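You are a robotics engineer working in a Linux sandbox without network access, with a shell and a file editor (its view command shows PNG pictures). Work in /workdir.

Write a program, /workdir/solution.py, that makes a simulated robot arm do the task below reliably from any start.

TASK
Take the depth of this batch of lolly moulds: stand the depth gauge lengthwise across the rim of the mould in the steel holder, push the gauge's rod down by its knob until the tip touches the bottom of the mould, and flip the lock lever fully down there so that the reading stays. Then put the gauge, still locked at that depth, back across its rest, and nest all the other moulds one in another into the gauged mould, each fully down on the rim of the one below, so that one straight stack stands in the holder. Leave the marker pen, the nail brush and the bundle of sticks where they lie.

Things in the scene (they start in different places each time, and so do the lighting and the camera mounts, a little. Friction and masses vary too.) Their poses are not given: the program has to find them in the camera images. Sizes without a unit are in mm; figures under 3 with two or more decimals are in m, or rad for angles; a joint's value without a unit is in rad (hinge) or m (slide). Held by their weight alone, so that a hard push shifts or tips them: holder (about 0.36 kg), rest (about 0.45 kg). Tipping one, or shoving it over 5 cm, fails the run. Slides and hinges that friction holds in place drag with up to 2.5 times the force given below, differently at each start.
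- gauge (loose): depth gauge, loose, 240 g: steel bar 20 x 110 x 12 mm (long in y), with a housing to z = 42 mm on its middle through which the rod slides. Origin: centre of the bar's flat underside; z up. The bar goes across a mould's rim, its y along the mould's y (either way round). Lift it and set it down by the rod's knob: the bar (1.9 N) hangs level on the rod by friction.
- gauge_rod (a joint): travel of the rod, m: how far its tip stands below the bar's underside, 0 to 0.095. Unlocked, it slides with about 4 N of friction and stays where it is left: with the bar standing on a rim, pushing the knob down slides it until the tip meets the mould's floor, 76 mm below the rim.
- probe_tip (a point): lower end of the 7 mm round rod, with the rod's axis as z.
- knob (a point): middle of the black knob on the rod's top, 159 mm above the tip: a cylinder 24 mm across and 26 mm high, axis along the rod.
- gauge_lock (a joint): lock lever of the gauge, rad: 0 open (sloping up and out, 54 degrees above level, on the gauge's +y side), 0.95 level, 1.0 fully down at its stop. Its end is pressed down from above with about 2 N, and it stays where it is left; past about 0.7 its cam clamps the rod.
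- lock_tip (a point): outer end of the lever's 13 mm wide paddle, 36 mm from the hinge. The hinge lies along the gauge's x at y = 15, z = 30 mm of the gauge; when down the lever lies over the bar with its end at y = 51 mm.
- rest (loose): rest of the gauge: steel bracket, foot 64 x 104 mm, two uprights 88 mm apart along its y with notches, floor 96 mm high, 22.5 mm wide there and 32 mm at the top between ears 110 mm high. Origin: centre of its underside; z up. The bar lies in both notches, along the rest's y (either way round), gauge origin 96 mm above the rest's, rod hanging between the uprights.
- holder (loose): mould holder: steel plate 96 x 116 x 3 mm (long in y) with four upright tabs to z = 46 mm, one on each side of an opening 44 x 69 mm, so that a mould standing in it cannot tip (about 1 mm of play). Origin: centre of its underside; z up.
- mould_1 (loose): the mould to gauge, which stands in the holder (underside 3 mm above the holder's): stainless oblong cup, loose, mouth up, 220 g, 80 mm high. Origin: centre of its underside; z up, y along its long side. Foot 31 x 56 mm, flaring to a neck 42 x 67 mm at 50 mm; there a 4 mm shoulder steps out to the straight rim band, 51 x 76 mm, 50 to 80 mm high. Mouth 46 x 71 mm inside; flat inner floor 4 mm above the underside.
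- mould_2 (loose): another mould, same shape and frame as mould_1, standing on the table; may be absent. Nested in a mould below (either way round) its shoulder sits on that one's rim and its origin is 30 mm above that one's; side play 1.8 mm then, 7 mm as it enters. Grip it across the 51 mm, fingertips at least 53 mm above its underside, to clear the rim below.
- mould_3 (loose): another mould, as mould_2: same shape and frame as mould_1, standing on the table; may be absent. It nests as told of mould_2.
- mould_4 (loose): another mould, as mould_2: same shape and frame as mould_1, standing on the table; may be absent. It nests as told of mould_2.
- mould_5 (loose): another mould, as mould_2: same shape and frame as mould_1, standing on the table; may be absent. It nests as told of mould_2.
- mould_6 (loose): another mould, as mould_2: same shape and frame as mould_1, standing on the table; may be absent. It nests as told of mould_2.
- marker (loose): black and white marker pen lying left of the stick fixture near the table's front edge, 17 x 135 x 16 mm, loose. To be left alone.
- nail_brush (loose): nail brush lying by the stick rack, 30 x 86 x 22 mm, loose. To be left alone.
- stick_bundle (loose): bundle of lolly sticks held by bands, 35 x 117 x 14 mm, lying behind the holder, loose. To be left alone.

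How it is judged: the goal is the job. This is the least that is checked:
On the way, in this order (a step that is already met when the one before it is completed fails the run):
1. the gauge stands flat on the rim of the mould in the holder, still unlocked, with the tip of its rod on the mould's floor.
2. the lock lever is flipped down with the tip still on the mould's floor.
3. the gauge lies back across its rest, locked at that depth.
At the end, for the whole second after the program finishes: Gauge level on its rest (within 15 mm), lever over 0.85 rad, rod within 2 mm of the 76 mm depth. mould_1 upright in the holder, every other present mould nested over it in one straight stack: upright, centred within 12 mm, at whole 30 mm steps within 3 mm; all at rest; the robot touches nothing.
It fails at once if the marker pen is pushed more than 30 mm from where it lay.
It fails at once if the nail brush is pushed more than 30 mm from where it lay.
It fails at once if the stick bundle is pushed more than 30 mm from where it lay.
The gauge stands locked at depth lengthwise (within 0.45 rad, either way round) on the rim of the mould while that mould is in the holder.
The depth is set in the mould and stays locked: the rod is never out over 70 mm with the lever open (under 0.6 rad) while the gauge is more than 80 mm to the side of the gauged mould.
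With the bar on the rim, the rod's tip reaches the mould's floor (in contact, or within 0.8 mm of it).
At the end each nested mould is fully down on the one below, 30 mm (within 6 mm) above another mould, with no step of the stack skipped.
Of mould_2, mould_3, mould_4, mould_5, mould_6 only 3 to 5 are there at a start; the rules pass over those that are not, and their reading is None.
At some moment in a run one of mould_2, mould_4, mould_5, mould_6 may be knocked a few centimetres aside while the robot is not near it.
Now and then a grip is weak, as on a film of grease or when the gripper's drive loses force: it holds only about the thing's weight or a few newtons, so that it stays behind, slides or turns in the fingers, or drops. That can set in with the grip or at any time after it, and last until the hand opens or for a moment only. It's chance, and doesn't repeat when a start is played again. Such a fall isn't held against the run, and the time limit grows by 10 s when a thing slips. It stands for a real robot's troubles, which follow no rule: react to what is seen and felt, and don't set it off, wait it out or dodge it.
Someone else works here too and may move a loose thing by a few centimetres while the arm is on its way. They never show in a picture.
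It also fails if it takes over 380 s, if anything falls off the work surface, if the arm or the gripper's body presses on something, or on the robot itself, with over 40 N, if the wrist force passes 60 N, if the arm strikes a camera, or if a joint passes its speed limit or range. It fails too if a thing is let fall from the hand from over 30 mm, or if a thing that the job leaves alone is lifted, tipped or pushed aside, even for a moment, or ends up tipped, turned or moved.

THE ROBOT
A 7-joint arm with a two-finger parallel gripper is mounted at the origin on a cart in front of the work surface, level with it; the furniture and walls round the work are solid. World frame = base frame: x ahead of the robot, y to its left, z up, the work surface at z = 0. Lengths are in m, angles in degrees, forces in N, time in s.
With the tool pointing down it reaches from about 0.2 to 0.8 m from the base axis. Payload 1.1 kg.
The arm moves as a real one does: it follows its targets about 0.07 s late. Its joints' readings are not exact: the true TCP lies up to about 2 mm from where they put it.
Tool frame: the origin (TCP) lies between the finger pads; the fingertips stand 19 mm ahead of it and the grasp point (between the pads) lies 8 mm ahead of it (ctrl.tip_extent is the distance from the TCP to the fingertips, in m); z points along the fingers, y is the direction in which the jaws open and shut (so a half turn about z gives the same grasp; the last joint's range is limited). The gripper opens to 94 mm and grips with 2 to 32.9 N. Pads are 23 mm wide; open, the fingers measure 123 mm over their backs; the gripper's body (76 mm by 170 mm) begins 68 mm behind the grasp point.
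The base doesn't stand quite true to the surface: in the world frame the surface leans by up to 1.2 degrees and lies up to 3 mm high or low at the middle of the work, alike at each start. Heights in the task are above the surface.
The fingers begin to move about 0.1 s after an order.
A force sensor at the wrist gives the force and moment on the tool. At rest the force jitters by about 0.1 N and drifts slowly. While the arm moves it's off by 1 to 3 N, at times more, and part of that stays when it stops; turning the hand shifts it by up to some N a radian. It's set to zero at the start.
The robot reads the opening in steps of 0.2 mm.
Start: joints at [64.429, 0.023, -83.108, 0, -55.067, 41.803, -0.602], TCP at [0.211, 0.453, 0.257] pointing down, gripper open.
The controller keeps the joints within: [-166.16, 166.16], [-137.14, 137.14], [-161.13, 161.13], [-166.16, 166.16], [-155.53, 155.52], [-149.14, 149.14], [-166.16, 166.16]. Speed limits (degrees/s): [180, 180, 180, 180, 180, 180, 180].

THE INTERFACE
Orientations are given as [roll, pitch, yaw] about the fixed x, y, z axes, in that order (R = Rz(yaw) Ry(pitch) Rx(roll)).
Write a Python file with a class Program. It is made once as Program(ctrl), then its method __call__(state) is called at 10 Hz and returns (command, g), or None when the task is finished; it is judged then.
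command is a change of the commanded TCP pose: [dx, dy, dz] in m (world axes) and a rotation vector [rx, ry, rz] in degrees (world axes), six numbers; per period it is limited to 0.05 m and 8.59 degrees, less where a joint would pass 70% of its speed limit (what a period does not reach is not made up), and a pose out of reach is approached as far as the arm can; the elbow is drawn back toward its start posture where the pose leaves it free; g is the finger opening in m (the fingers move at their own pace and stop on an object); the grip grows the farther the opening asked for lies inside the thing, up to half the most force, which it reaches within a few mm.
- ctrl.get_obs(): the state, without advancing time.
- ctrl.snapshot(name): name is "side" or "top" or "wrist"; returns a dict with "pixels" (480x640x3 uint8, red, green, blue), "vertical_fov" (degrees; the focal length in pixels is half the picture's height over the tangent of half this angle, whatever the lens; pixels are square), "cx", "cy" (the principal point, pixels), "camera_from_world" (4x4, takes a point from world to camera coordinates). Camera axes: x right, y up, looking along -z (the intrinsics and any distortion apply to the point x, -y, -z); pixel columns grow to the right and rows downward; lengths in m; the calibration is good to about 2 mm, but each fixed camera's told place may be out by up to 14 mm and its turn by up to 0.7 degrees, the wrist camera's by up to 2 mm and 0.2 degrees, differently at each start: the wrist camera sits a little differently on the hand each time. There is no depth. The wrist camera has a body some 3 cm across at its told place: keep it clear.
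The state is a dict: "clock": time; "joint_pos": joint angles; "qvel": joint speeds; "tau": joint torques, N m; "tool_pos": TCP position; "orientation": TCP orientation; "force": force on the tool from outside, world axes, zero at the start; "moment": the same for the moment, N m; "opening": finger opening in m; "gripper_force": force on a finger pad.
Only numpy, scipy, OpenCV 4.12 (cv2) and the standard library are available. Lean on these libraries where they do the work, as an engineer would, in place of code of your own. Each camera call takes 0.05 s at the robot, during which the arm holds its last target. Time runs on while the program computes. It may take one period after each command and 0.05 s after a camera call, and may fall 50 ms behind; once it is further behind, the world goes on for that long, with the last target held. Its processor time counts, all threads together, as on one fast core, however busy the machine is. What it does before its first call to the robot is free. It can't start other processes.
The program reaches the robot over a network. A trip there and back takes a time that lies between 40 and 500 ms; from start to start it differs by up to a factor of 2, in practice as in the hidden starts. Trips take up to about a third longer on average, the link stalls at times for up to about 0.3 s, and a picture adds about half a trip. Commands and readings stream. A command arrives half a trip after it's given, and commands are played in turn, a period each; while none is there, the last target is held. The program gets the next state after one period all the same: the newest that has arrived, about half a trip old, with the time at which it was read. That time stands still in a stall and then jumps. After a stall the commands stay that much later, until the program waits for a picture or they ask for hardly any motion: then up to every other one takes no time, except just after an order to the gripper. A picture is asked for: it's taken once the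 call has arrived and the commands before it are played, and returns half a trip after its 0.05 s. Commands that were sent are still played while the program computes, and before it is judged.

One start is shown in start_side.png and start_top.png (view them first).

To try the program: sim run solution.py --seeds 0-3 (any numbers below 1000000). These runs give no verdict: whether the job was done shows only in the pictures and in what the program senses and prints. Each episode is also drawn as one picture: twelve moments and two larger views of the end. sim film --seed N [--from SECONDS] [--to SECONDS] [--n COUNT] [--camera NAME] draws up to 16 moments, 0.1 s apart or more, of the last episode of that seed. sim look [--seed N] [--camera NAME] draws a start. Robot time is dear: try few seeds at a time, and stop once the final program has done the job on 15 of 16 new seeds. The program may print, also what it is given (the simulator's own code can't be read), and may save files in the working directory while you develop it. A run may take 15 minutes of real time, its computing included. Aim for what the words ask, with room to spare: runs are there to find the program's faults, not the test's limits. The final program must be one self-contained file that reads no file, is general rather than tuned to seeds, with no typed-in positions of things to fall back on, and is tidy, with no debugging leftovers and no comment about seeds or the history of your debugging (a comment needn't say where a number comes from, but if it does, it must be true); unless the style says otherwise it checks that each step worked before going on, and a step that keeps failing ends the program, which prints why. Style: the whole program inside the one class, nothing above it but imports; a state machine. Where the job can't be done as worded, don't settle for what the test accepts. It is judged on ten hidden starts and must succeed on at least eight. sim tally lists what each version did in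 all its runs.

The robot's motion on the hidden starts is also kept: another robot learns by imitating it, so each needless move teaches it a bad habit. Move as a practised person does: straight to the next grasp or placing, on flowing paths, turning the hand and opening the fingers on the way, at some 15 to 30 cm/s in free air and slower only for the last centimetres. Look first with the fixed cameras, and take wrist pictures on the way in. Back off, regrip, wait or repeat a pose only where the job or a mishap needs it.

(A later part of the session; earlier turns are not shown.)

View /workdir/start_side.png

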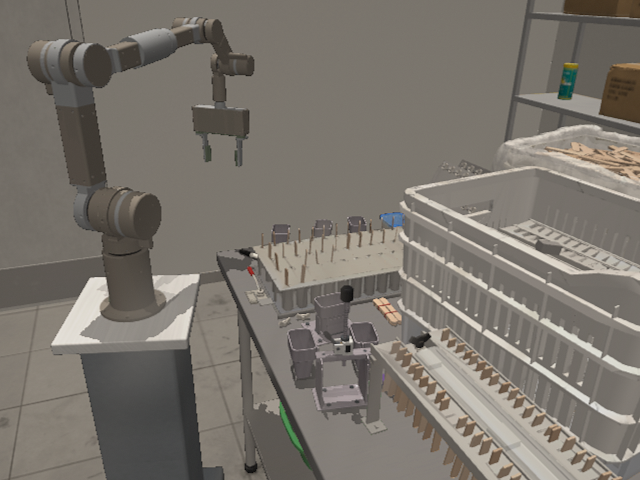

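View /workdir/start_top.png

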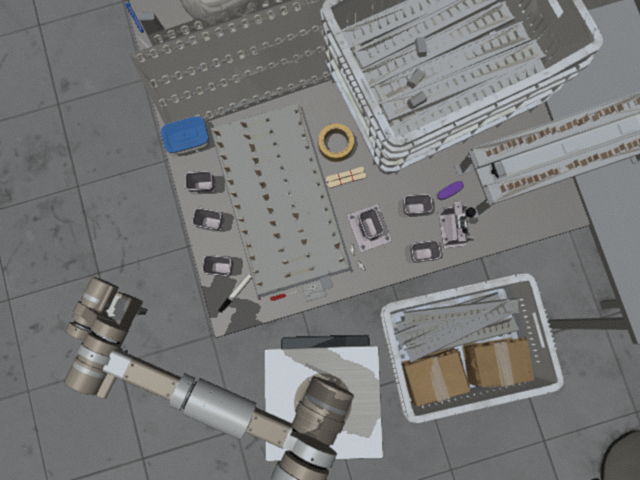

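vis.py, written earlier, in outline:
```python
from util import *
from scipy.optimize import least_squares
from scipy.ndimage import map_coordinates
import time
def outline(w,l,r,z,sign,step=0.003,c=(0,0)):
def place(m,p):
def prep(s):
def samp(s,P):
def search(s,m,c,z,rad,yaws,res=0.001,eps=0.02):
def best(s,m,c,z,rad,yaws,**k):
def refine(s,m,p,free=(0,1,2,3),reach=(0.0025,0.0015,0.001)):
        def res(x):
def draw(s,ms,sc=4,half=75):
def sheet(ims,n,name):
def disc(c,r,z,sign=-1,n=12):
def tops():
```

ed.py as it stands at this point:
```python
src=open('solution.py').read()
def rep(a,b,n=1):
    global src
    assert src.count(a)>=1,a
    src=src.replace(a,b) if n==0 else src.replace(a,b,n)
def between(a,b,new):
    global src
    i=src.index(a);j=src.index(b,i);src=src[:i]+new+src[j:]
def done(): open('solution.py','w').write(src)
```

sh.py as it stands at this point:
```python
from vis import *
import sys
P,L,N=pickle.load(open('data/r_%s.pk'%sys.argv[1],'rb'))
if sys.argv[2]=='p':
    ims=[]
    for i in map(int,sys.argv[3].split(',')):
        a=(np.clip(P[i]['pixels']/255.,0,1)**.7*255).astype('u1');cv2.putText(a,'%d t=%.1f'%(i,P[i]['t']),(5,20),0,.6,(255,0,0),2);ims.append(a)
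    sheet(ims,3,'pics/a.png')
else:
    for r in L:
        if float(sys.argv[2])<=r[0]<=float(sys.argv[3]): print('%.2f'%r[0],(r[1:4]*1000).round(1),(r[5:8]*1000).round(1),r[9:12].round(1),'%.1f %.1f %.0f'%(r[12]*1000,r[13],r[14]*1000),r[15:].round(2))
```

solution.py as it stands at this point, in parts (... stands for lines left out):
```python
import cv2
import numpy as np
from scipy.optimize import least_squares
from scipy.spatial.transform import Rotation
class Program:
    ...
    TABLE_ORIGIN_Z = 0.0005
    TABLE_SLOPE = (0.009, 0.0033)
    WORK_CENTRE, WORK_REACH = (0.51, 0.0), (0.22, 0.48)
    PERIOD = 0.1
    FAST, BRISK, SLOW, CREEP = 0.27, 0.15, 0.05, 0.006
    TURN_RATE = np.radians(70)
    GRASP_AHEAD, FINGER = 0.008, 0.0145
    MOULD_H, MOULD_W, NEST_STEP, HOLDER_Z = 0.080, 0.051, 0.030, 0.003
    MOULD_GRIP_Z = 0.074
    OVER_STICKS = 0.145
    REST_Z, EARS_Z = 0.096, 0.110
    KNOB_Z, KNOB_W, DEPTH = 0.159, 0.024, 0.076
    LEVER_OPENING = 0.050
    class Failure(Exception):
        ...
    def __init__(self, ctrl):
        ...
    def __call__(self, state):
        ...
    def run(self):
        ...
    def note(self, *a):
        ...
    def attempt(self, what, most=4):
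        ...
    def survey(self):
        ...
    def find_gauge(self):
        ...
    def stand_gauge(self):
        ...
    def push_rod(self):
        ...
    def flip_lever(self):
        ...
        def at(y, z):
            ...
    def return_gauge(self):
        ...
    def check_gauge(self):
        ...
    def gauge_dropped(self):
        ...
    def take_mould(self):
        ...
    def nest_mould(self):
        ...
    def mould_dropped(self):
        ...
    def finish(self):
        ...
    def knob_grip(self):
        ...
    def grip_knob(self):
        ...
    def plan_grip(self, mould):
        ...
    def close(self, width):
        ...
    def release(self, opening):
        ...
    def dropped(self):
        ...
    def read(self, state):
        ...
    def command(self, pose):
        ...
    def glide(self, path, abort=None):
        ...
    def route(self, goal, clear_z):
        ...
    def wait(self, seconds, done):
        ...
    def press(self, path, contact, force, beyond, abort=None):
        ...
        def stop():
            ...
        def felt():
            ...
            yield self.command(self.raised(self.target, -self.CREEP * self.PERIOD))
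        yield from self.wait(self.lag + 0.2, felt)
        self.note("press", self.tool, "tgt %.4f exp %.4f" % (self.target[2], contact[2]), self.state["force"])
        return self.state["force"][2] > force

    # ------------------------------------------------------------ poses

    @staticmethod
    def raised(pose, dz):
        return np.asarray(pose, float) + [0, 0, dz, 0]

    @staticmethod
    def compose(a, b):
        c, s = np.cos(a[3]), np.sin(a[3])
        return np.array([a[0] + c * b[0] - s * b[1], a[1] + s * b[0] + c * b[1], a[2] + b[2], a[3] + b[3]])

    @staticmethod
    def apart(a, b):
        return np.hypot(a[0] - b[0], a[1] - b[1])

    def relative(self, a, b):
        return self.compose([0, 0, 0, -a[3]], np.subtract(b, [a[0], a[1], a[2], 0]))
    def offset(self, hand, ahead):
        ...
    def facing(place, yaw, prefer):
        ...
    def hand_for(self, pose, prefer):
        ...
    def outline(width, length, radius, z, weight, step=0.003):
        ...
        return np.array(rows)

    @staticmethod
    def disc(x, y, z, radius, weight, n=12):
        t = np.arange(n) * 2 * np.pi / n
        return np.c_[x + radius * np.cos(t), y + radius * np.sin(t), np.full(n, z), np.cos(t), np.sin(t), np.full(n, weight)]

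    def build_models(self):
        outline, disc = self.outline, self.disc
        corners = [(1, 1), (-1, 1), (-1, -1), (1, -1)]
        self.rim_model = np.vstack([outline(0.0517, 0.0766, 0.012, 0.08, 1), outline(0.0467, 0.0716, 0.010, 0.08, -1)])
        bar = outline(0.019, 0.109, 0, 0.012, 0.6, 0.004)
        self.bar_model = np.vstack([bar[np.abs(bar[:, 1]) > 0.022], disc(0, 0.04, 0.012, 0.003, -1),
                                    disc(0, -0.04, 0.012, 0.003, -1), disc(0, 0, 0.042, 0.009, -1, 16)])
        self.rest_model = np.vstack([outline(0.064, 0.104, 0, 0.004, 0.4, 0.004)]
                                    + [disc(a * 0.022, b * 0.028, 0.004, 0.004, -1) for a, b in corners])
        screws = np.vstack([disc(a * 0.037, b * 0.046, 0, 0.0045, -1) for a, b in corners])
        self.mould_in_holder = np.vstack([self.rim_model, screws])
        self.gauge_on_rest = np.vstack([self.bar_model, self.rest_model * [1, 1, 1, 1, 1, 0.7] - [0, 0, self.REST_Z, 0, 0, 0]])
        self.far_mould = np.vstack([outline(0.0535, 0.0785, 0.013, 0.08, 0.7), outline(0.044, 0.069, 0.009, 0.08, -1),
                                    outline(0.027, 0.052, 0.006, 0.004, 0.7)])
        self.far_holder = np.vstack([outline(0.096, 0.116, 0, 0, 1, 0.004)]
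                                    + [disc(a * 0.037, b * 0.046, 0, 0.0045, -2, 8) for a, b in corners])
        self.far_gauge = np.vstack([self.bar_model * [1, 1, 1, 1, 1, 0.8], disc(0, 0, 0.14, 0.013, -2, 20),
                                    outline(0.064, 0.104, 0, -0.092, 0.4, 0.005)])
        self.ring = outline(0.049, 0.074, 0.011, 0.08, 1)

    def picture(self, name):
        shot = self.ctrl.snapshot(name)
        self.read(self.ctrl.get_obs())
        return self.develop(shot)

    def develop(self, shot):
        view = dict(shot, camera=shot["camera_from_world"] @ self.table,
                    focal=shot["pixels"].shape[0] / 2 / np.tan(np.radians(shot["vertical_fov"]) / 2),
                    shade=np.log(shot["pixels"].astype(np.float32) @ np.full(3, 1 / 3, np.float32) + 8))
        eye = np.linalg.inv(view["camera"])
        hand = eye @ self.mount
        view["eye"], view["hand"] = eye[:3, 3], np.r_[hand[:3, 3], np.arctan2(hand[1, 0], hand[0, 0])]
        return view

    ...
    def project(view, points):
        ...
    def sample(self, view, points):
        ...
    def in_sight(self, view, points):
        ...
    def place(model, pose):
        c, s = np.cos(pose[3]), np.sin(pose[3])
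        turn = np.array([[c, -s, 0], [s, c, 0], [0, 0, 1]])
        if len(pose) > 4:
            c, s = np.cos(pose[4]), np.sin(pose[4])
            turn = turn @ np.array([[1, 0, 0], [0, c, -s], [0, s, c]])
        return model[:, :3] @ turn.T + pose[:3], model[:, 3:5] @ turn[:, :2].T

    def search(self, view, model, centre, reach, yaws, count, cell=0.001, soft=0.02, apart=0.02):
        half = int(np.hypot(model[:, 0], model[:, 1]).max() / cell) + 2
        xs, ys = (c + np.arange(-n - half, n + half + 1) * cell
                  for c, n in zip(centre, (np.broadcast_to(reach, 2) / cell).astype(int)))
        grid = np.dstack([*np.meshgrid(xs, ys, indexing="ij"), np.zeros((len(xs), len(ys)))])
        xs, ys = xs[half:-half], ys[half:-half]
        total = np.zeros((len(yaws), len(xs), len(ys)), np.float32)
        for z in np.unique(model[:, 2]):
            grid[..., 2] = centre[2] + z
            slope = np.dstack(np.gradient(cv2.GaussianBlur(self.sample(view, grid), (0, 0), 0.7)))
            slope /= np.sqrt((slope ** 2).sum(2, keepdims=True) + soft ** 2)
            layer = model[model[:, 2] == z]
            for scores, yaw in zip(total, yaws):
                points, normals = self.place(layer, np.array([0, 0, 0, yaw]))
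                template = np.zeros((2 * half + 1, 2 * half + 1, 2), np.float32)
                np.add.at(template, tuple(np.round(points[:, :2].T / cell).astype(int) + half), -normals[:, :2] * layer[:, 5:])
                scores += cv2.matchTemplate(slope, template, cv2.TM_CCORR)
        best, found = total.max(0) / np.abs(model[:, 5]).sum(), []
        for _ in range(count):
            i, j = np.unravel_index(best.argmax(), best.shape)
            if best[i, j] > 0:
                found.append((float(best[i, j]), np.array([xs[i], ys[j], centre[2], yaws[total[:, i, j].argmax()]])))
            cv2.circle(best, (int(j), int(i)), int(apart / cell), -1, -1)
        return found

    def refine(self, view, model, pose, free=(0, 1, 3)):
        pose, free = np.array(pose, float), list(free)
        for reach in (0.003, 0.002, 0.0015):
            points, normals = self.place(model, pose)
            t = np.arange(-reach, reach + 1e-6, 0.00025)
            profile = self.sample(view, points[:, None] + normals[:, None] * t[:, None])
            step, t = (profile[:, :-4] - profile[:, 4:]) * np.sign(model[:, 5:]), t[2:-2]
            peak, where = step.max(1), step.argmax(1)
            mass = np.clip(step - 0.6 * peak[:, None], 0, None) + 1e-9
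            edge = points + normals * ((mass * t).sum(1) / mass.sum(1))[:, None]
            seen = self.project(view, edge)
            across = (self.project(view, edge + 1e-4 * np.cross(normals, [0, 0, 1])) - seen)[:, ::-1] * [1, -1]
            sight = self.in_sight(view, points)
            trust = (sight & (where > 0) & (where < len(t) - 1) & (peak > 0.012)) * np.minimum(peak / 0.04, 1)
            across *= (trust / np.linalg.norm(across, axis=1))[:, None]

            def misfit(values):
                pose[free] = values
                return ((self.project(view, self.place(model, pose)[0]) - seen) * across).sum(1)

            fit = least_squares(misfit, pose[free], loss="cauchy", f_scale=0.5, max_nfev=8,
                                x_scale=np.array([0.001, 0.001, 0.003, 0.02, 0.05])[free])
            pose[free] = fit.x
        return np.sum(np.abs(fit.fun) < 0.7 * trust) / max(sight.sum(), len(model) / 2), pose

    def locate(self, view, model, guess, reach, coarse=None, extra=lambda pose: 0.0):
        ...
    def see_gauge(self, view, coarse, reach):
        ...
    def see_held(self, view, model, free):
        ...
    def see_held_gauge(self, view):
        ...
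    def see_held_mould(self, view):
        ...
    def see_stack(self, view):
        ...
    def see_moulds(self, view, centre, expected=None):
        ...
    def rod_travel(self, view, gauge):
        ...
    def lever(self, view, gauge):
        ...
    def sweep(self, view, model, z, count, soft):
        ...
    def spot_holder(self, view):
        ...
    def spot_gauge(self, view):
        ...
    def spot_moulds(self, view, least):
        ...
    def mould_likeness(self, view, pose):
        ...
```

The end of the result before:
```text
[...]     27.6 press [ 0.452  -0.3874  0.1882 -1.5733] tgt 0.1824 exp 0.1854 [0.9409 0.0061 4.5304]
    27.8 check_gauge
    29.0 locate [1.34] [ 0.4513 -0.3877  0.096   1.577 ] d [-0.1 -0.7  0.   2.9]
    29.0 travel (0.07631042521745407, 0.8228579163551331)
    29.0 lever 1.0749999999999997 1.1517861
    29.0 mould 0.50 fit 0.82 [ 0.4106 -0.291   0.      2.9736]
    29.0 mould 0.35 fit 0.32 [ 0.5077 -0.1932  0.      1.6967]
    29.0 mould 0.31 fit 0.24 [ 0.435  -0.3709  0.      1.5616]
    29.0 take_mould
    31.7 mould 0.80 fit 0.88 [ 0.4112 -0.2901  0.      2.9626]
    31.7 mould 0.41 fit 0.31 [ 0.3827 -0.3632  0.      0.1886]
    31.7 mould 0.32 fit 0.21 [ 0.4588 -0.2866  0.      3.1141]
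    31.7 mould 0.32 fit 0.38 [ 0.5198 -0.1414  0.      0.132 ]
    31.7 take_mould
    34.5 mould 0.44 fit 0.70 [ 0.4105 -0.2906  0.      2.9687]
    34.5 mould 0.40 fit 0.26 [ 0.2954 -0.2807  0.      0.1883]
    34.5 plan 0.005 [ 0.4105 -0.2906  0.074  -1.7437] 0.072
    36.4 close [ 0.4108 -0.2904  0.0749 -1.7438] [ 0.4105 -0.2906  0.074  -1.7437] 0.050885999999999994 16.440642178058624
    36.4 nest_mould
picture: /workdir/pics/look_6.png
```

```bash
cd /workdir; sed -n '/^seed 9: st/,/^seed 10: ran/p' o.txt | grep merit; grep -E "locate" o.txt | sed 's/.*locate \(\[[^]]*\]\) \[ *[^ ]* *[^ ]* *\([^ ]*\).*/\2 \1/' | sort | awk '{k=$1;$1="";a[k]=a[k] $0} END{for(k in a)print k,a[k]}' | sort
python3 -c "
from vis import *
P,L,N=pickle.load(open('data/r_1688.pk','rb'))
ims=[]
for z in (.13,.2,.27):
  for i in (2,3,6,7):
    o=ortho(P[i],z,.5,.8,-.4,-.1,.000666)[:450,:450].copy()
    for x in np.arange(.55,.8,.05): cv2.line(o,(0,int((.8-x)/.000666)),(450,int((.8-x)/.000666)),(255,0,0));cv2.putText(o,'%.2f'%x,(0,int((.8-x)/.000666)),0,.4,(255,0,0))
    for y in np.arange(-.35,-.1,.05): cv2.line(o,(int((-.1-y)/.000666),0),(int((-.1-y)/.000666),450),(255,0,0));cv2.putText(o,'%.2f'%y,(int((-.1-y)/.000666),440),0,.4,(255,0,0))
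    ims.append(o)
sheet(ims,4,'pics/a.png')"
```

View /workdir/pics/a.png

```text
    0.9 merit 34.503906 [0.636  0.312  0.     0.2618]
    0.9 merit 31.89443 [0.524  0.31   0.     0.1309]
    0.9 merit 30.142025 [ 0.42   -0.28    0.      0.1309]
    0.9 merit 28.9245 [0.412  0.282  0.     3.0107]
    0.9 merit 20.54794 [ 0.73   -0.348   0.      0.3927]
    0.9 merit 15.18584 [0.722  0.324  0.     0.2618]
0.  [1.46] [1.46] [1.48] [1.51] [1.61] [1.65] [1.71] [1.73]
0.003  [0.46 0.43 0.41] [0.86 0.44 0.54] [0.86 0.57 0.44] [0.92 0.64 0.52] [0.99 0.72 0.68] [1. 0.68 0.66] [1.05 0.46 0.4 ] [1.12 0.54 0.55] [1.26] [1.34] [1.38] [1.42] [1.44] [1.51] [1.53] [1.53] [1.54] [1.66] [1.67]
0.033  [1.06 0.67 0.56] [1.17] [1.47] [1.54] [1.64] [1.67] [1.74]
0.063  [0.77 0.64 0.61] [0.77 0.64 0.61] [1.09 0.57 0.57] [1.45] [1.68] [1.71] [1.75] [1.7]
0.083  [0.94 0.12 0.49] [0.99 0.27 0.58] [1.07 0.27 0.18] [1.13 0.32 0.23] [1.15] [1.18] [1.19] [1.22] [1.28] [1.2] [1.35] [1.42] [1.47] [1.56] [1.5] [1.64]
0.093  [0.6 0.91 0.6 ] [1.05 0.68 0.67] [1.31] [1.59] [1.71] [1.75]
0.096  [0.93 0.08 0.26] [0.99 0.44 0.32] [1.02 0.06 0.35] [1.18] [1.24] [1.26] [1.27] [1.29] [1.32] [1.34] [1.43] [1.43] [1.51] [1.51] [1.56] [1.5]
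0.123  [1.37] [1.3] [1.48] [1.69] [1.86]
0.153  [1.26] [1.68]
```

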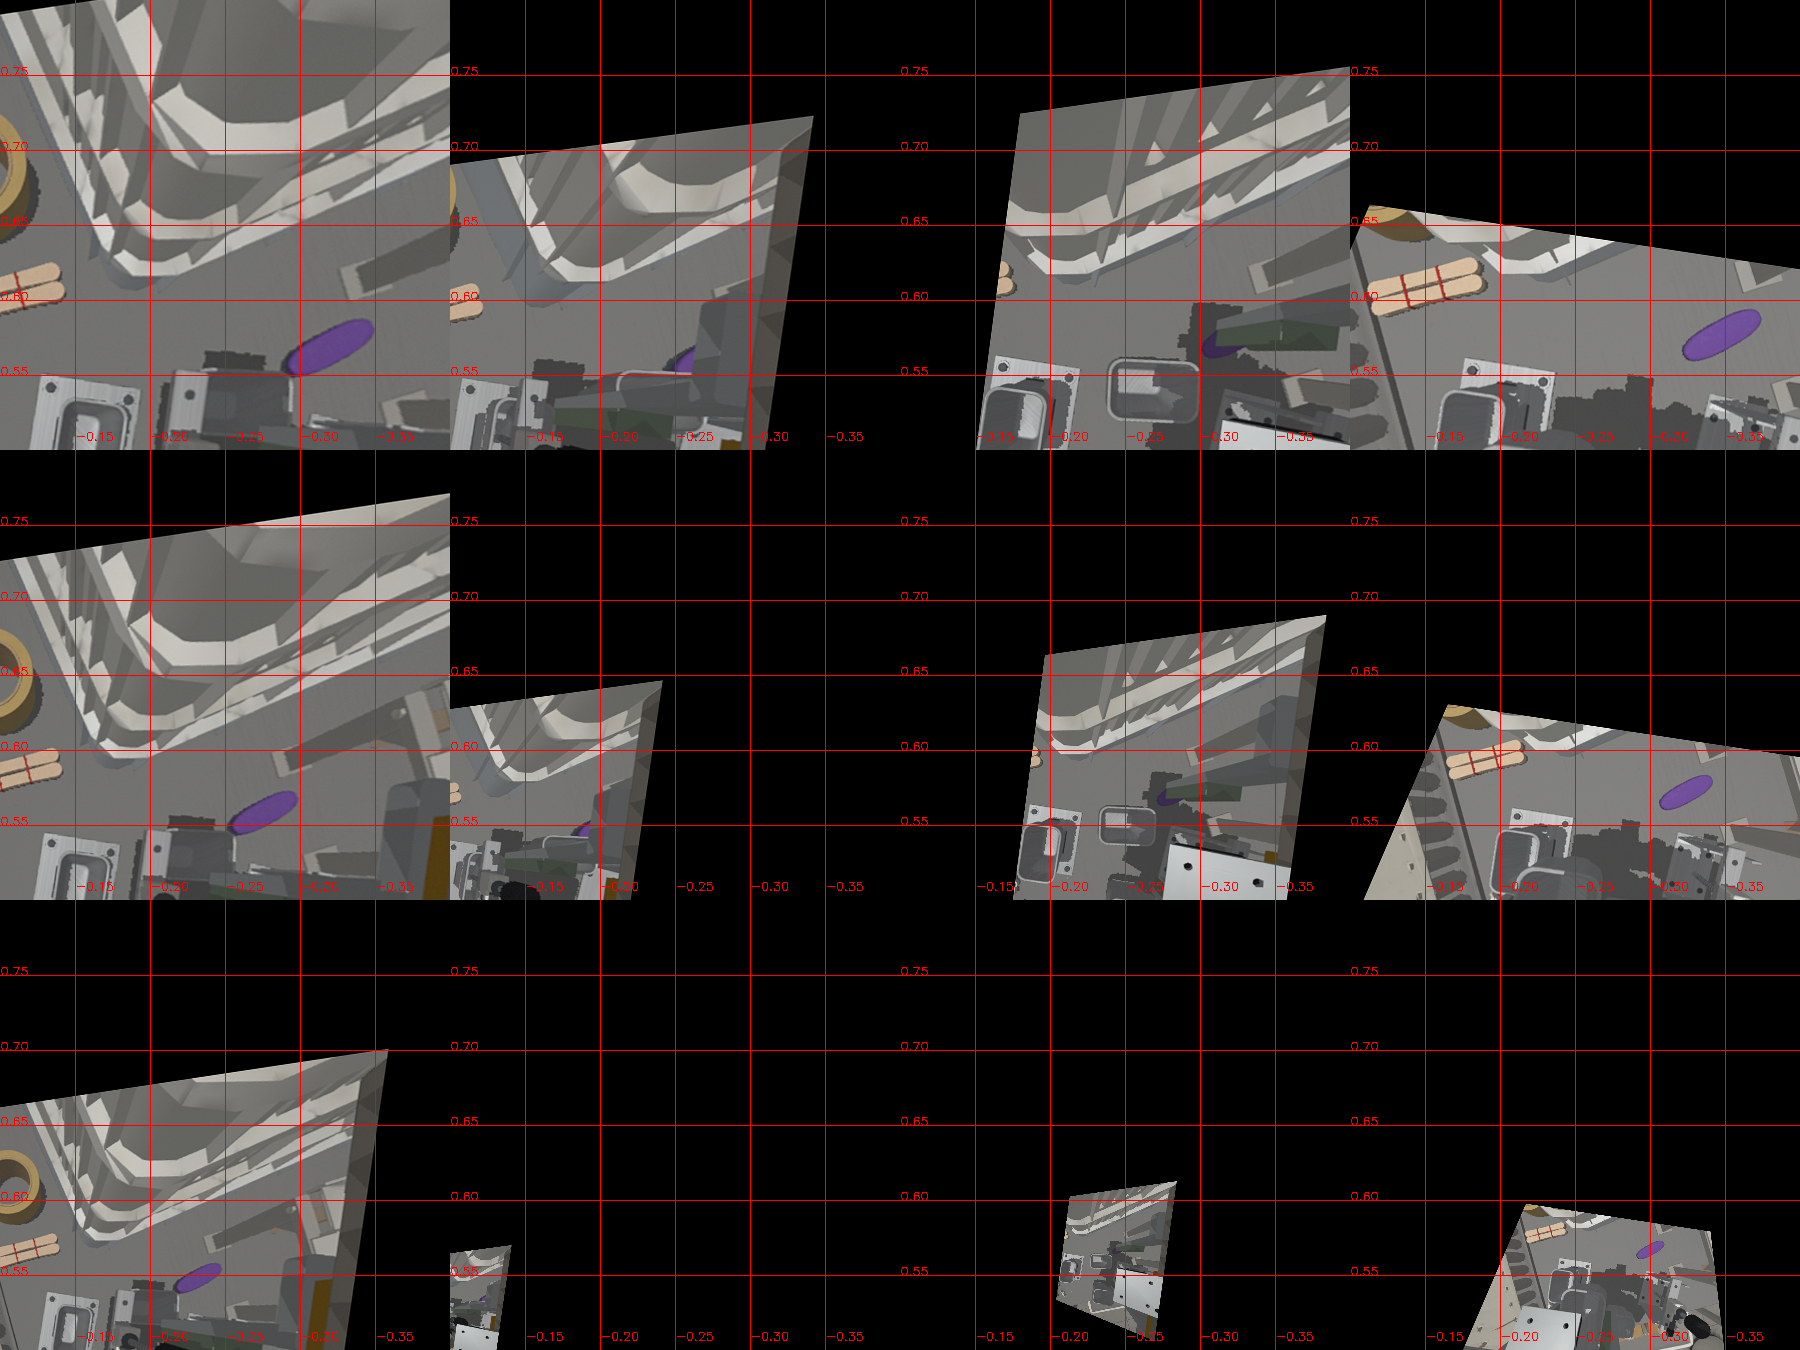

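```bash
cd /workdir; cat > t10.py <<'E'
from vis import *
import re,solution
p=solution.Program(None);ims=[]
for f in sorted(glob.glob('data/r_*')):
    P,L,N=pickle.load(open(f,'rb'));p.mount=P[0]['mount']
    for n in N:
        m=re.match(r'([\d.]+) locate \[([^\]]*)\] \[([^\]]*)\]',n)
        if not m or '1805' in f: continue
        sc=max(map(float,m[2].split()));q=np.array(m[3].split(),float)
        if sc<1.1:
            s=min(P,key=lambda s:abs(s['t']-float(m[1])));v=p.develop(s)
            mod=p.bar_model if abs(q[2]-.083)<1e-3 or abs(q[2]-.096)<1e-3 else p.rim_model
            im=draw(dict(s,camera_from_world=v['camera']),[(mod,q)],3,half=70)
            cv2.putText(im,f[7:11]+' '+n[:32],(3,15),0,.5,(0,0,255),2);ims.append(im)
sheet(ims,4,'pics/a.png')
E
python3 t10.py
```

View /workdir/pics/a.png

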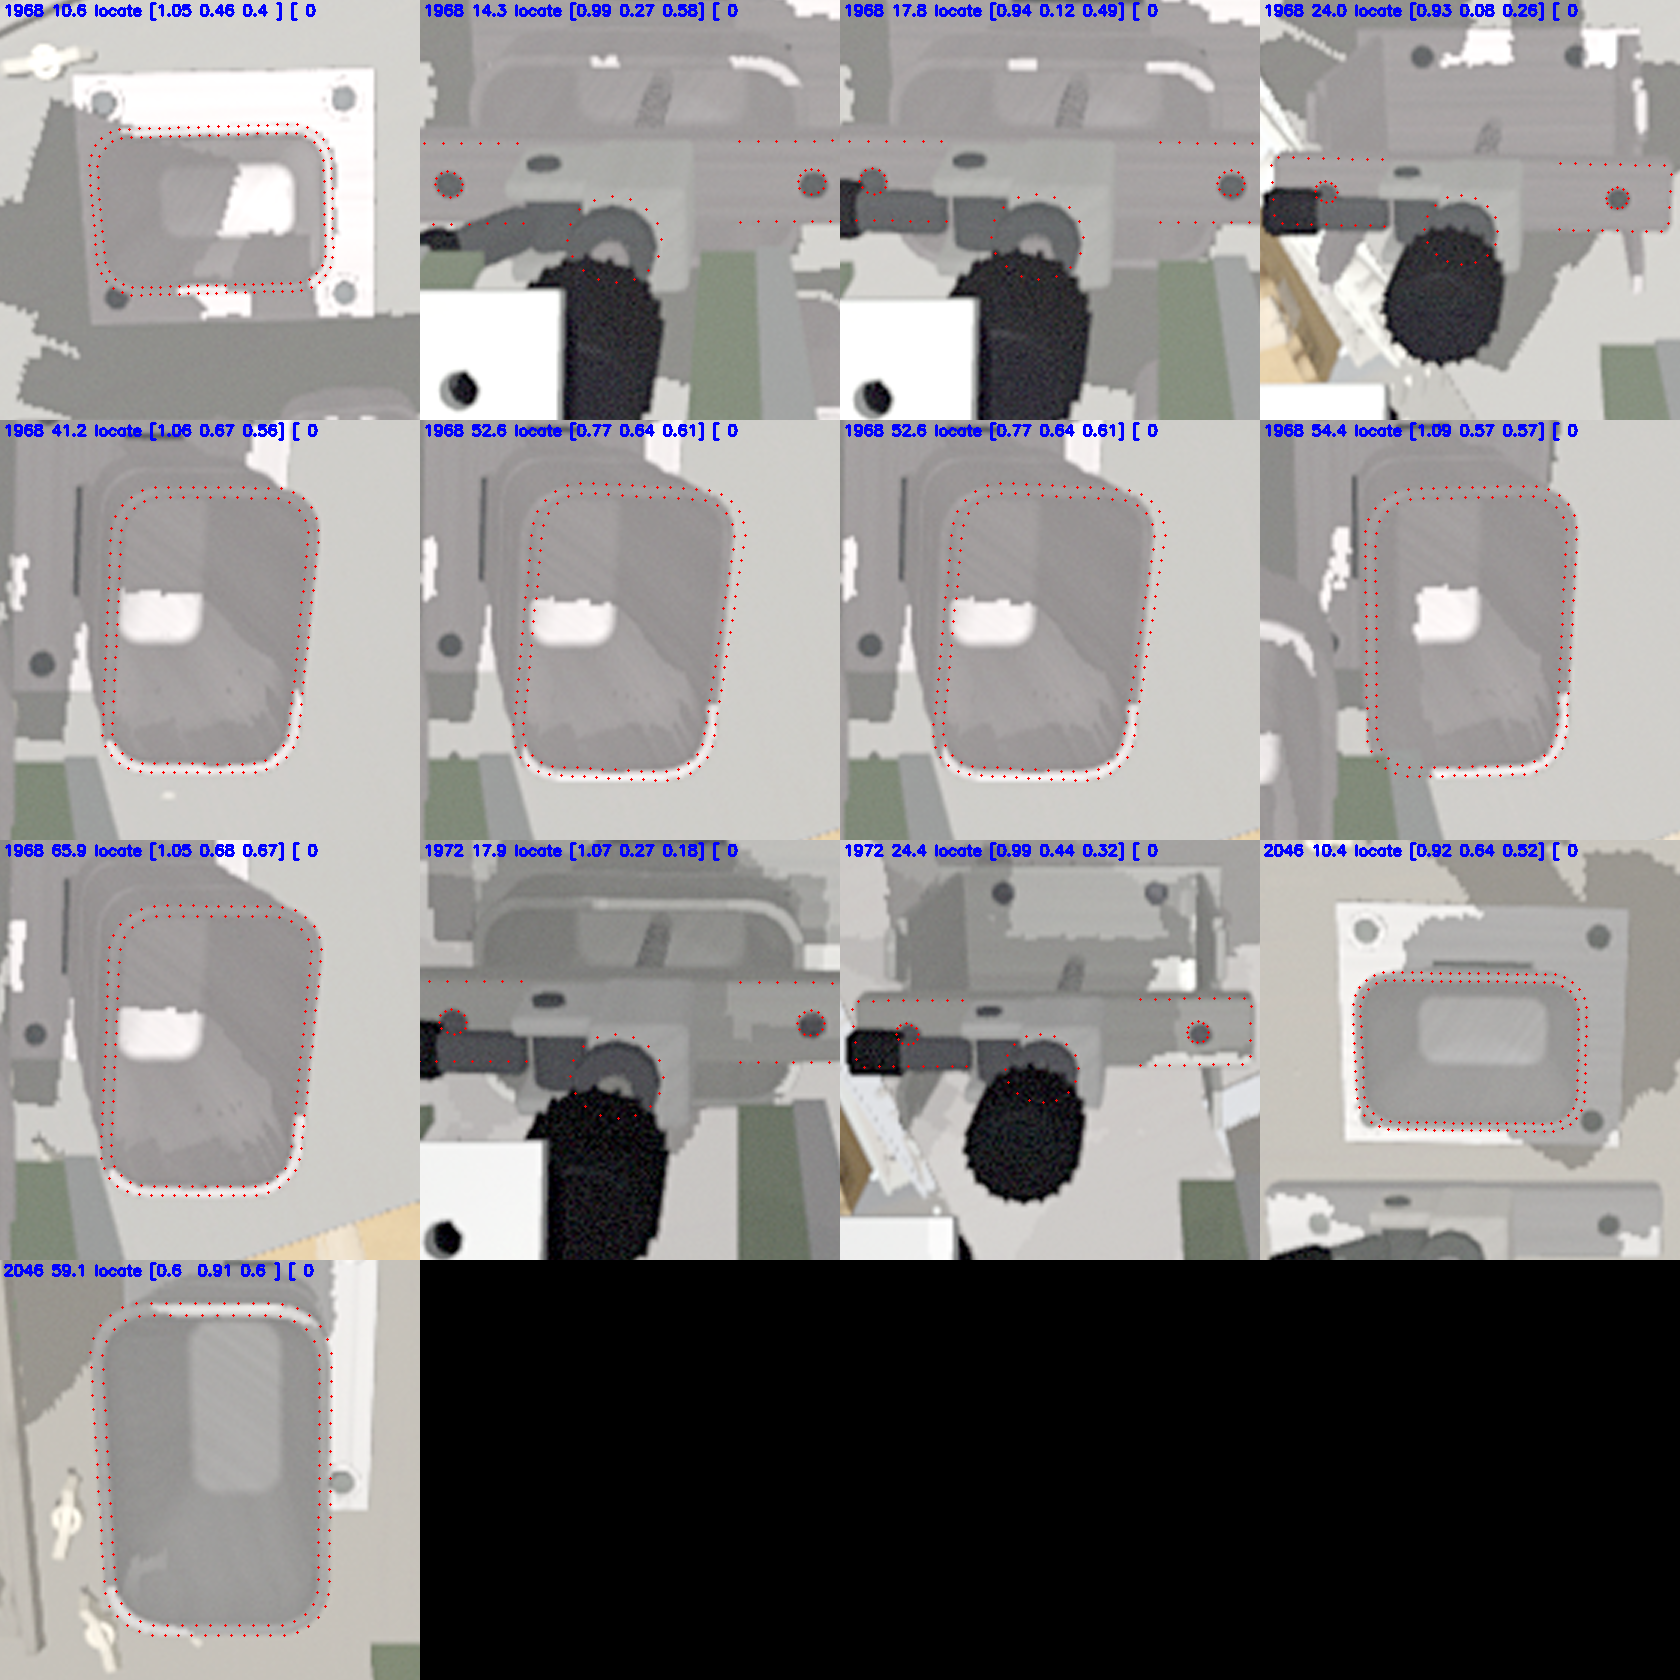

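```bash
cd /workdir; cat > t11.py <<'E'
from vis import *
import re,solution,sys
p=solution.Program(None);R={}
t0=time.time()
for f in sorted(glob.glob('data/r_*')):
    P,L,N=pickle.load(open(f,'rb'));p.mount=P[0]['mount']
    for n in N:
        m=re.match(r'([\d.]+) (locate|mould) (\[[^\]]*\]|[\d.]+ fit [\d.]+) \[([^\]]*)\]',n)
        if not m or '1805' in f: continue
        q=np.array(m[4].split(),float)
        if m[2]=='mould' and float(m[3].split()[-1])<.6: continue
        s=min(P,key=lambda s:abs(s['t']-float(m[1])));v=p.develop(s);z=round(q[2],3);cell=.001;ex=lambda a:0
        if m[2]=='mould': k,mod,co,cell='loose',p.rim_model,p.rim_model,.0015
        elif z==.083: k,mod,co='gm',p.bar_model,p.bar_model
        elif z==.096: k,mod,co='gr',p.bar_model,p.gauge_on_rest
        elif z==0: k,mod,co='rest',p.rest_model,p.rest_model
        elif z==.003: k,mod,co='hold',p.mould_in_holder,p.mould_in_holder
        else: k,mod,co='stack',p.rim_model,p.rim_model
        if k[0]=='g': ex=lambda a:p.rod_travel(v,a)[1]-.7
        T,F=[(0,0,0)],[0]
        for sc,a in p.search(v,co,q+[.0043,.0027,0,0],.05,q[3]+np.radians(np.arange(-22,23,4)),3,cell,apart=.008):
            fit,a=p.refine(v,mod,a)
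            if p.apart(a,q)<.003: T.append((sc+fit+ex(a),p.apart(a,q)*1000,f[7:11]+'@'+m[1]))
            else: F.append(sc+fit+ex(a))
        R.setdefault(k,[]).append((*max(T),max(F)))
for k,r in R.items():
    print(k,len(r),'true low',[(round(float(a[0]),2),a[2],round(float(a[3]),2)) for a in sorted(r)[:4]],'false high',np.sort([a[3] for a in r])[-4:].round(2),'shift',np.sort([a[1] for a in r])[-3:].round(1))
print(time.time()-t0)
E
python3 t11.py; python3 - <<'E'
from ed import *
between("    @staticmethod\n    def outline(","    def build_models",'''    @staticmethod
    def outline(width, length, radius, z, weight, either=0.0, step=0.003):
        """Edge points of a rounded rectangle, as rows of x, y, z, outward normal and two weights:
        for being brighter inside (negative: darker), and for being an edge of either kind."""
        rows, a, b = [], width / 2 - radius, length / 2 - radius
        n = round(np.pi / 2 * radius / step)
        for k, (sx, sy) in enumerate([(1, 1), (-1, 1), (-1, -1), (1, -1)]):
            for t in (k + (np.arange(n) + 0.5) / max(n, 1)) * np.pi / 2:
                rows.append([sx * a + radius * np.cos(t), sy * b + radius * np.sin(t), z, np.cos(t), np.sin(t)])
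        for s in (1, -1):
            rows += [[s * width / 2, y, z, s, 0] for y in np.linspace(-b, b, 2 * int(2 * b / step) + 1)[1::2]]
            rows += [[x, s * length / 2, z, 0, s] for x in np.linspace(-a, a, 2 * int(2 * a / step) + 1)[1::2]]
        return np.c_[rows, np.tile([weight, either], (len(rows), 1))]

    @staticmethod
    def disc(x, y, z, radius, weight, n=12):
        """Edge points of a level disc, in the rows of outline()."""
        t = np.arange(n) * 2 * np.pi / n
        return np.c_[x + radius * np.cos(t), y + radius * np.sin(t), np.full(n, z), np.cos(t), np.sin(t),
                     np.tile([weight, 0], (n, 1))]

''')
between("    def build_models","    def picture(",'''    def build_models(self):
        """Edge models: fine ones for the wrist camera, far ones for the top camera."""
        outline, disc = self.outline, self.disc

        def screws(x, y, z, *shape):
            return np.vstack([disc(a * x, b * y, z, *shape) for a in (1, -1) for b in (1, -1)])

        def gauge(weight, either, scale=1.0):
            bar = outline(0.019, 0.109, 0, 0.012, weight * scale, either * scale, 0.004)
            return np.vstack([bar[np.abs(bar[:, 1]) > 0.022], disc(0, 0.04, 0.012, 0.003, -scale),
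                              disc(0, -0.04, 0.012, 0.003, -scale), disc(0, 0, 0.042, 0.0083, -scale, 16)])

        def rest(z, scale):
            return np.vstack([outline(0.064, 0.104, 0, z, 0.2 * scale, 0.2 * scale, 0.004),
                              screws(0.022, 0.028, z, 0.004, -scale)])

        self.rim_model = np.vstack([outline(0.0517, 0.0766, 0.012, 0.08, 0.25, 0.6),
                                    outline(0.0467, 0.0716, 0.010, 0.08, -1)])
        self.mould_in_holder = np.vstack([self.rim_model, screws(0.037, 0.046, 0, 0.0045, -1)])
        self.bar_model, self.rest_model = gauge(0.3, 0.3), rest(0.004, 1.0)
        self.gauge_on_rest = np.vstack([self.bar_model, rest(0.004 - self.REST_Z, 0.7)])
        self.far_mould = np.vstack([outline(0.0535, 0.0785, 0.013, 0.08, 0.7), outline(0.044, 0.069, 0.009, 0.08, -1),
                                    outline(0.027, 0.052, 0.006, 0.004, 0.7)])
        self.far_holder = np.vstack([outline(0.096, 0.116, 0, 0, 1, 0, 0.004), screws(0.037, 0.046, 0, 0.0045, -2, 8)])
        self.far_gauge = np.vstack([gauge(0.6, 0, 0.8), disc(0, 0, 0.14, 0.013, -2, 20),
                                    outline(0.064, 0.104, 0, 0.004 - self.REST_Z, 0.4, 0, 0.005)])
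        self.ring = outline(0.049, 0.074, 0.011, 0.08, 1)

''')
between("            layer = model[model[:, 2] == z]","        for _ in range(count)",'''            layer = model[model[:, 2] == z]
            channels = 4 if layer[:, 6].any() else 2
            field = self.with_double_angle(slope, channels)
            for scores, yaw in zip(total, yaws):
                points, normals = self.place(layer, np.array([0, 0, 0, yaw]))
                weights = (layer[:, [5, 5, 6, 6]] * [-1, -1, 1, 1])[:, :channels]
                template = np.zeros((2 * half + 1, 2 * half + 1, channels), np.float32)
                cells = tuple(np.round(points[:, :2].T / cell).astype(int) + half)
                np.add.at(template, cells, self.with_double_angle(normals, channels) * weights)
                scores += cv2.matchTemplate(field, template, cv2.TM_CCORR)
        best, found = total.max(0) / np.abs(model[:, 5:]).sum(), []
''')
rep("    def search(",'''    @staticmethod
    def with_double_angle(vectors, channels):
        x, y = vectors[..., 0], vectors[..., 1]
        return np.stack([x, y, x * x - y * y, 2 * x * y][:channels], -1)

    def search(''')
rep("(0.003, 0.002, 0.0015)","(0.0025, 0.0015, 0.0015)")
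rep("step, t = (profile[:, :-4] - profile[:, 4:]) * np.sign(model[:, 5:]), t[2:-2]","step, t = (profile[:, :-4] - profile[:, 4:]) * np.sign(model[:, 5:6]), t[2:-2]\n            if reach < 0.002:\n                step = np.where(model[:, 6:] > 0, np.abs(step), step)")
done()
E
python3 t11.py
```

```text
gr 18 true low [(0.86, '1968@24.0', 0.0), (0.92, '1972@24.4', 0.42), (0.96, '1807@24.3', 0.34), (1.09, '1809@24.0', 0.27)] false high [0.49 0.51 0.56 0.73] shift [0.1 0.1 0.5]
hold 18 true low [(0.0, 0, 1.07), (0.0, 0, 1.33), (0.9, '2046@10.4', 0.6), (1.01, '1968@31.1', 0.5)] false high [0.86 0.89 1.07 1.33] shift [0.1 0.2 0.7]
gm 18 true low [(0.86, '1968@17.8', 0.21), (0.93, '1968@14.3', 0.34), (1.04, '1972@17.9', 0.48), (1.11, '1807@17.6', 0.33)] false high [0.54 0.55 0.57 0.78] shift [0.3 0.3 0.4]
rest 9 true low [(1.43, '1972@21.0', 0.8), (1.45, '2046@20.5', 0.86), (1.46, '1968@20.8', 0.74), (1.53, '1809@20.9', 0.75)] false high [0.82 0.84 0.85 0.86] shift [0.1 0.1 0.1]
loose 76 true low [(1.0, '2054@23.7', 0.84), (1.09, '1807@25.8', 0.62), (1.15, '1972@24.4', 0.65), (1.18, '1809@53.4', 0.52)] false high [1.01 1.03 1.05 1.11] shift [0.1 0.1 0.1]
stack 41 true low [(0.73, '1968@65.9', 0.67), (0.91, '2046@59.1', 0.58), (0.95, '1968@52.6', 0.64), (0.95, '1968@52.6', 0.64)] false high [1.   1.01 1.04 1.07] shift [1.3 1.4 1.4]
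11.348836660385132
gr 18 true low [(0.92, '1807@24.3', 0.41), (1.08, '2046@23.8', 0.2), (1.11, '1968@24.0', 0.43), (1.19, '1809@24.0', 0.35)] false high [0.62 0.62 0.66 0.67] shift [0.7 0.8 1.4]
hold 18 true low [(0.0, 0, 1.37), (0.0, 0, 1.65), (1.01, '1968@31.1', 0.61), (1.22, '1973@34.2', 0.81)] false high [0.88 0.95 1.37 1.65] shift [0.1 0.2 0.7]
gm 18 true low [(1.1, '1968@17.8', 0.13), (1.2, '1968@14.3', 0.41), (1.25, '1972@17.9', 0.37), (1.25, '1973@17.4', 0.36)] false high [0.53 0.54 0.71 0.74] shift [0.6 0.6 0.8]
rest 9 true low [(1.47, '2046@20.5', 0.84), (1.49, '1972@21.0', 0.84), (1.5, '1968@20.8', 0.83), (1.51, '1809@20.9', 0.78)] false high [0.84 0.84 0.84 0.88] shift [0.1 0.1 0.1]
loose 76 true low [(0.92, '2054@23.7', 0.72), (1.34, '1807@46.9', 0.9), (1.37, '1807@25.8', 0.94), (1.41, '1807@69.2', 0.89)] false high [1.06 1.09 1.11 1.18] shift [0.1 0.1 0.2]
stack 41 true low [(1.31, '1968@65.9', 0.7), (1.33, '1968@41.2', 0.74), (1.34, '1968@52.6', 0.66), (1.34, '1968@52.6', 0.66)] false high [1.07 1.09 1.1  1.12] shift [0.1 1.4 1.4]
16.715903759002686
```

```bash
cd /workdir; cat > wk.py <<'E'
from vis import *
import sys
for f in (['data/r_%s.pk'%a for a in sys.argv[1:]] or sorted(glob.glob('data/r_*'))):
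    P,L,N=pickle.load(open(f,'rb'))
    shut=(L[:,14]<.0395)&(L[:,14]>.0385)|(L[:,14]<.0125)|(np.abs(L[:,14]-.064)<.0002)
    i=0
    while i<len(L):
        if shut[i]:
            j=i
            while j<len(L) and shut[j]: j+=1
            g=L[i:j,13];k=np.argmax(g>12)
            if g.max()<12 or g[k:].min()<14: print(f,'t=%.1f'%L[i,0],'force',g.round(0).astype(int).tolist(),'z',(L[i:j,3]*1000).astype(int).tolist())
            i=j
        i+=1
    for n in N:
        if ' held ' in n:
            a=n[n.index('[')+1:n.index(']')].split()
            if abs(float(a[2]))>4.1 or abs(float(n.split()[-1]))>2 or abs(float(a[3]))>40: print(f,n)
E
python3 wk.py; grep -A6 "29.0 mould_dropped" o.txt
```

```text
data/r_1805.pk t=8.6 force [2, 2, 2, 2, 2, 2, 4] z [204, 199, 197, 195, 194, 193, 193]
data/r_1805.pk t=12.4 force [0, 0, 0, 0, 0, 0] z [222, 219, 217, 216, 216, 215]
data/r_1805.pk t=15.7 force [0, 0, 0, 0, 0, 0] z [181, 177, 174, 171, 170, 170]
data/r_1807.pk t=8.1 force [0, 0, 0, 0, 0, 13, 16, 16, 16, 16, 16, 16, 16, 16, 16, 16, 16, 16, 16, 16, 16, 16, 16, 16, 16, 16, 16, 16, 16, 16, 16, 16, 16, 16, 16, 16, 16, 16, 16, 16, 16, 16, 16, 16, 16, 16, 16, 16, 16, 16, 16, 16, 16, 16] z [234, 229, 227, 227, 227, 227, 227, 227, 227, 227, 228, 238, 249, 258, 266, 275, 278, 278, 278, 278, 278, 275, 274, 274, 274, 274, 274, 273, 271, 263, 252, 241, 232, 225, 218, 213, 209, 204, 199, 194, 189, 184, 181, 178, 175, 173, 173, 173, 173, 173, 173, 173, 173, 173]
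data/r_1807.pk t=18.2 force [0, 0, 0, 0, 0, 13, 16, 16, 16, 16, 16, 16, 16, 16, 16, 16, 16, 16, 16, 16, 16, 16, 16, 16, 16, 16, 16, 16, 16, 16, 16, 16, 16, 16, 16, 16, 16, 16, 16, 16, 16] z [176, 174, 173, 173, 173, 173, 173, 173, 173, 174, 180, 192, 209, 226, 242, 257, 270, 281, 285, 284, 284, 284, 284, 284, 284, 281, 280, 280, 280, 279, 271, 257, 242, 226, 214, 205, 199, 194, 190, 187, 185]
data/r_1809.pk t=65.1 force [0, 0, 0, 0, 0, 16, 16, 7, 5, 5, 5, 0, 0, 0] z [84, 78, 75, 74, 74, 74, 74, 74, 74, 74, 78, 98, 123, 147]
data/r_1968.pk t=48.9 force [0, 0, 0, 0, 0, 0, 16, 16, 16, 16, 16, 16, 16, 16, 16, 16, 13, 16, 16, 16, 16, 16, 16, 16, 16, 16, 16, 16, 16, 16, 16, 16, 16, 16, 16, 16, 16, 16, 16, 16, 16, 16, 16, 16, 16, 16, 16, 16, 16, 16, 16, 16, 16, 16, 16, 16, 16, 16, 16, 16, 16] z [90, 81, 77, 75, 74, 74, 74, 74, 74, 74, 74, 75, 86, 107, 134, 155, 176, 194, 210, 221, 229, 231, 232, 234, 235, 237, 238, 240, 242, 243, 245, 246, 243, 243, 243, 243, 251, 251, 251, 251, 251, 251, 250, 249, 247, 245, 241, 231, 221, 212, 202, 195, 189, 184, 180, 176, 175, 174, 174, 174, 174]
data/r_1968.pk 52.6 held 0.43 fit 0.67 [ 2.  -0.3 -7.9 -1.8] tilt -1.2
data/r_1973.pk t=27.5 force [0, 0, 0, 0, 0, 0, 16, 16, 13, 12, 12, 12, 12, 0, 0] z [91, 83, 77, 75, 74, 74, 74, 74, 74, 74, 74, 75, 84, 107, 129]
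    29.0 mould_dropped
    29.0 take_mould
    30.1 mould 0.68 fit 0.95 [ 0.5285 -0.2897  0.      3.0439]
    30.1 mould 0.47 fit 0.89 [ 0.4198 -0.2486  0.      2.9378]
    30.1 mould 0.33 fit 0.23 [ 0.3069 -0.2562  0.      0.302 ]
    30.1 plan 0.005 [ 0.4198 -0.2486  0.074  -1.7746] 0.072
    31.9 close [ 0.4202 -0.2484  0.0749 -1.7746] [ 0.4198 -0.2486  0.074  -1.7746] 0.050885999999999994 16.43141269683838
```

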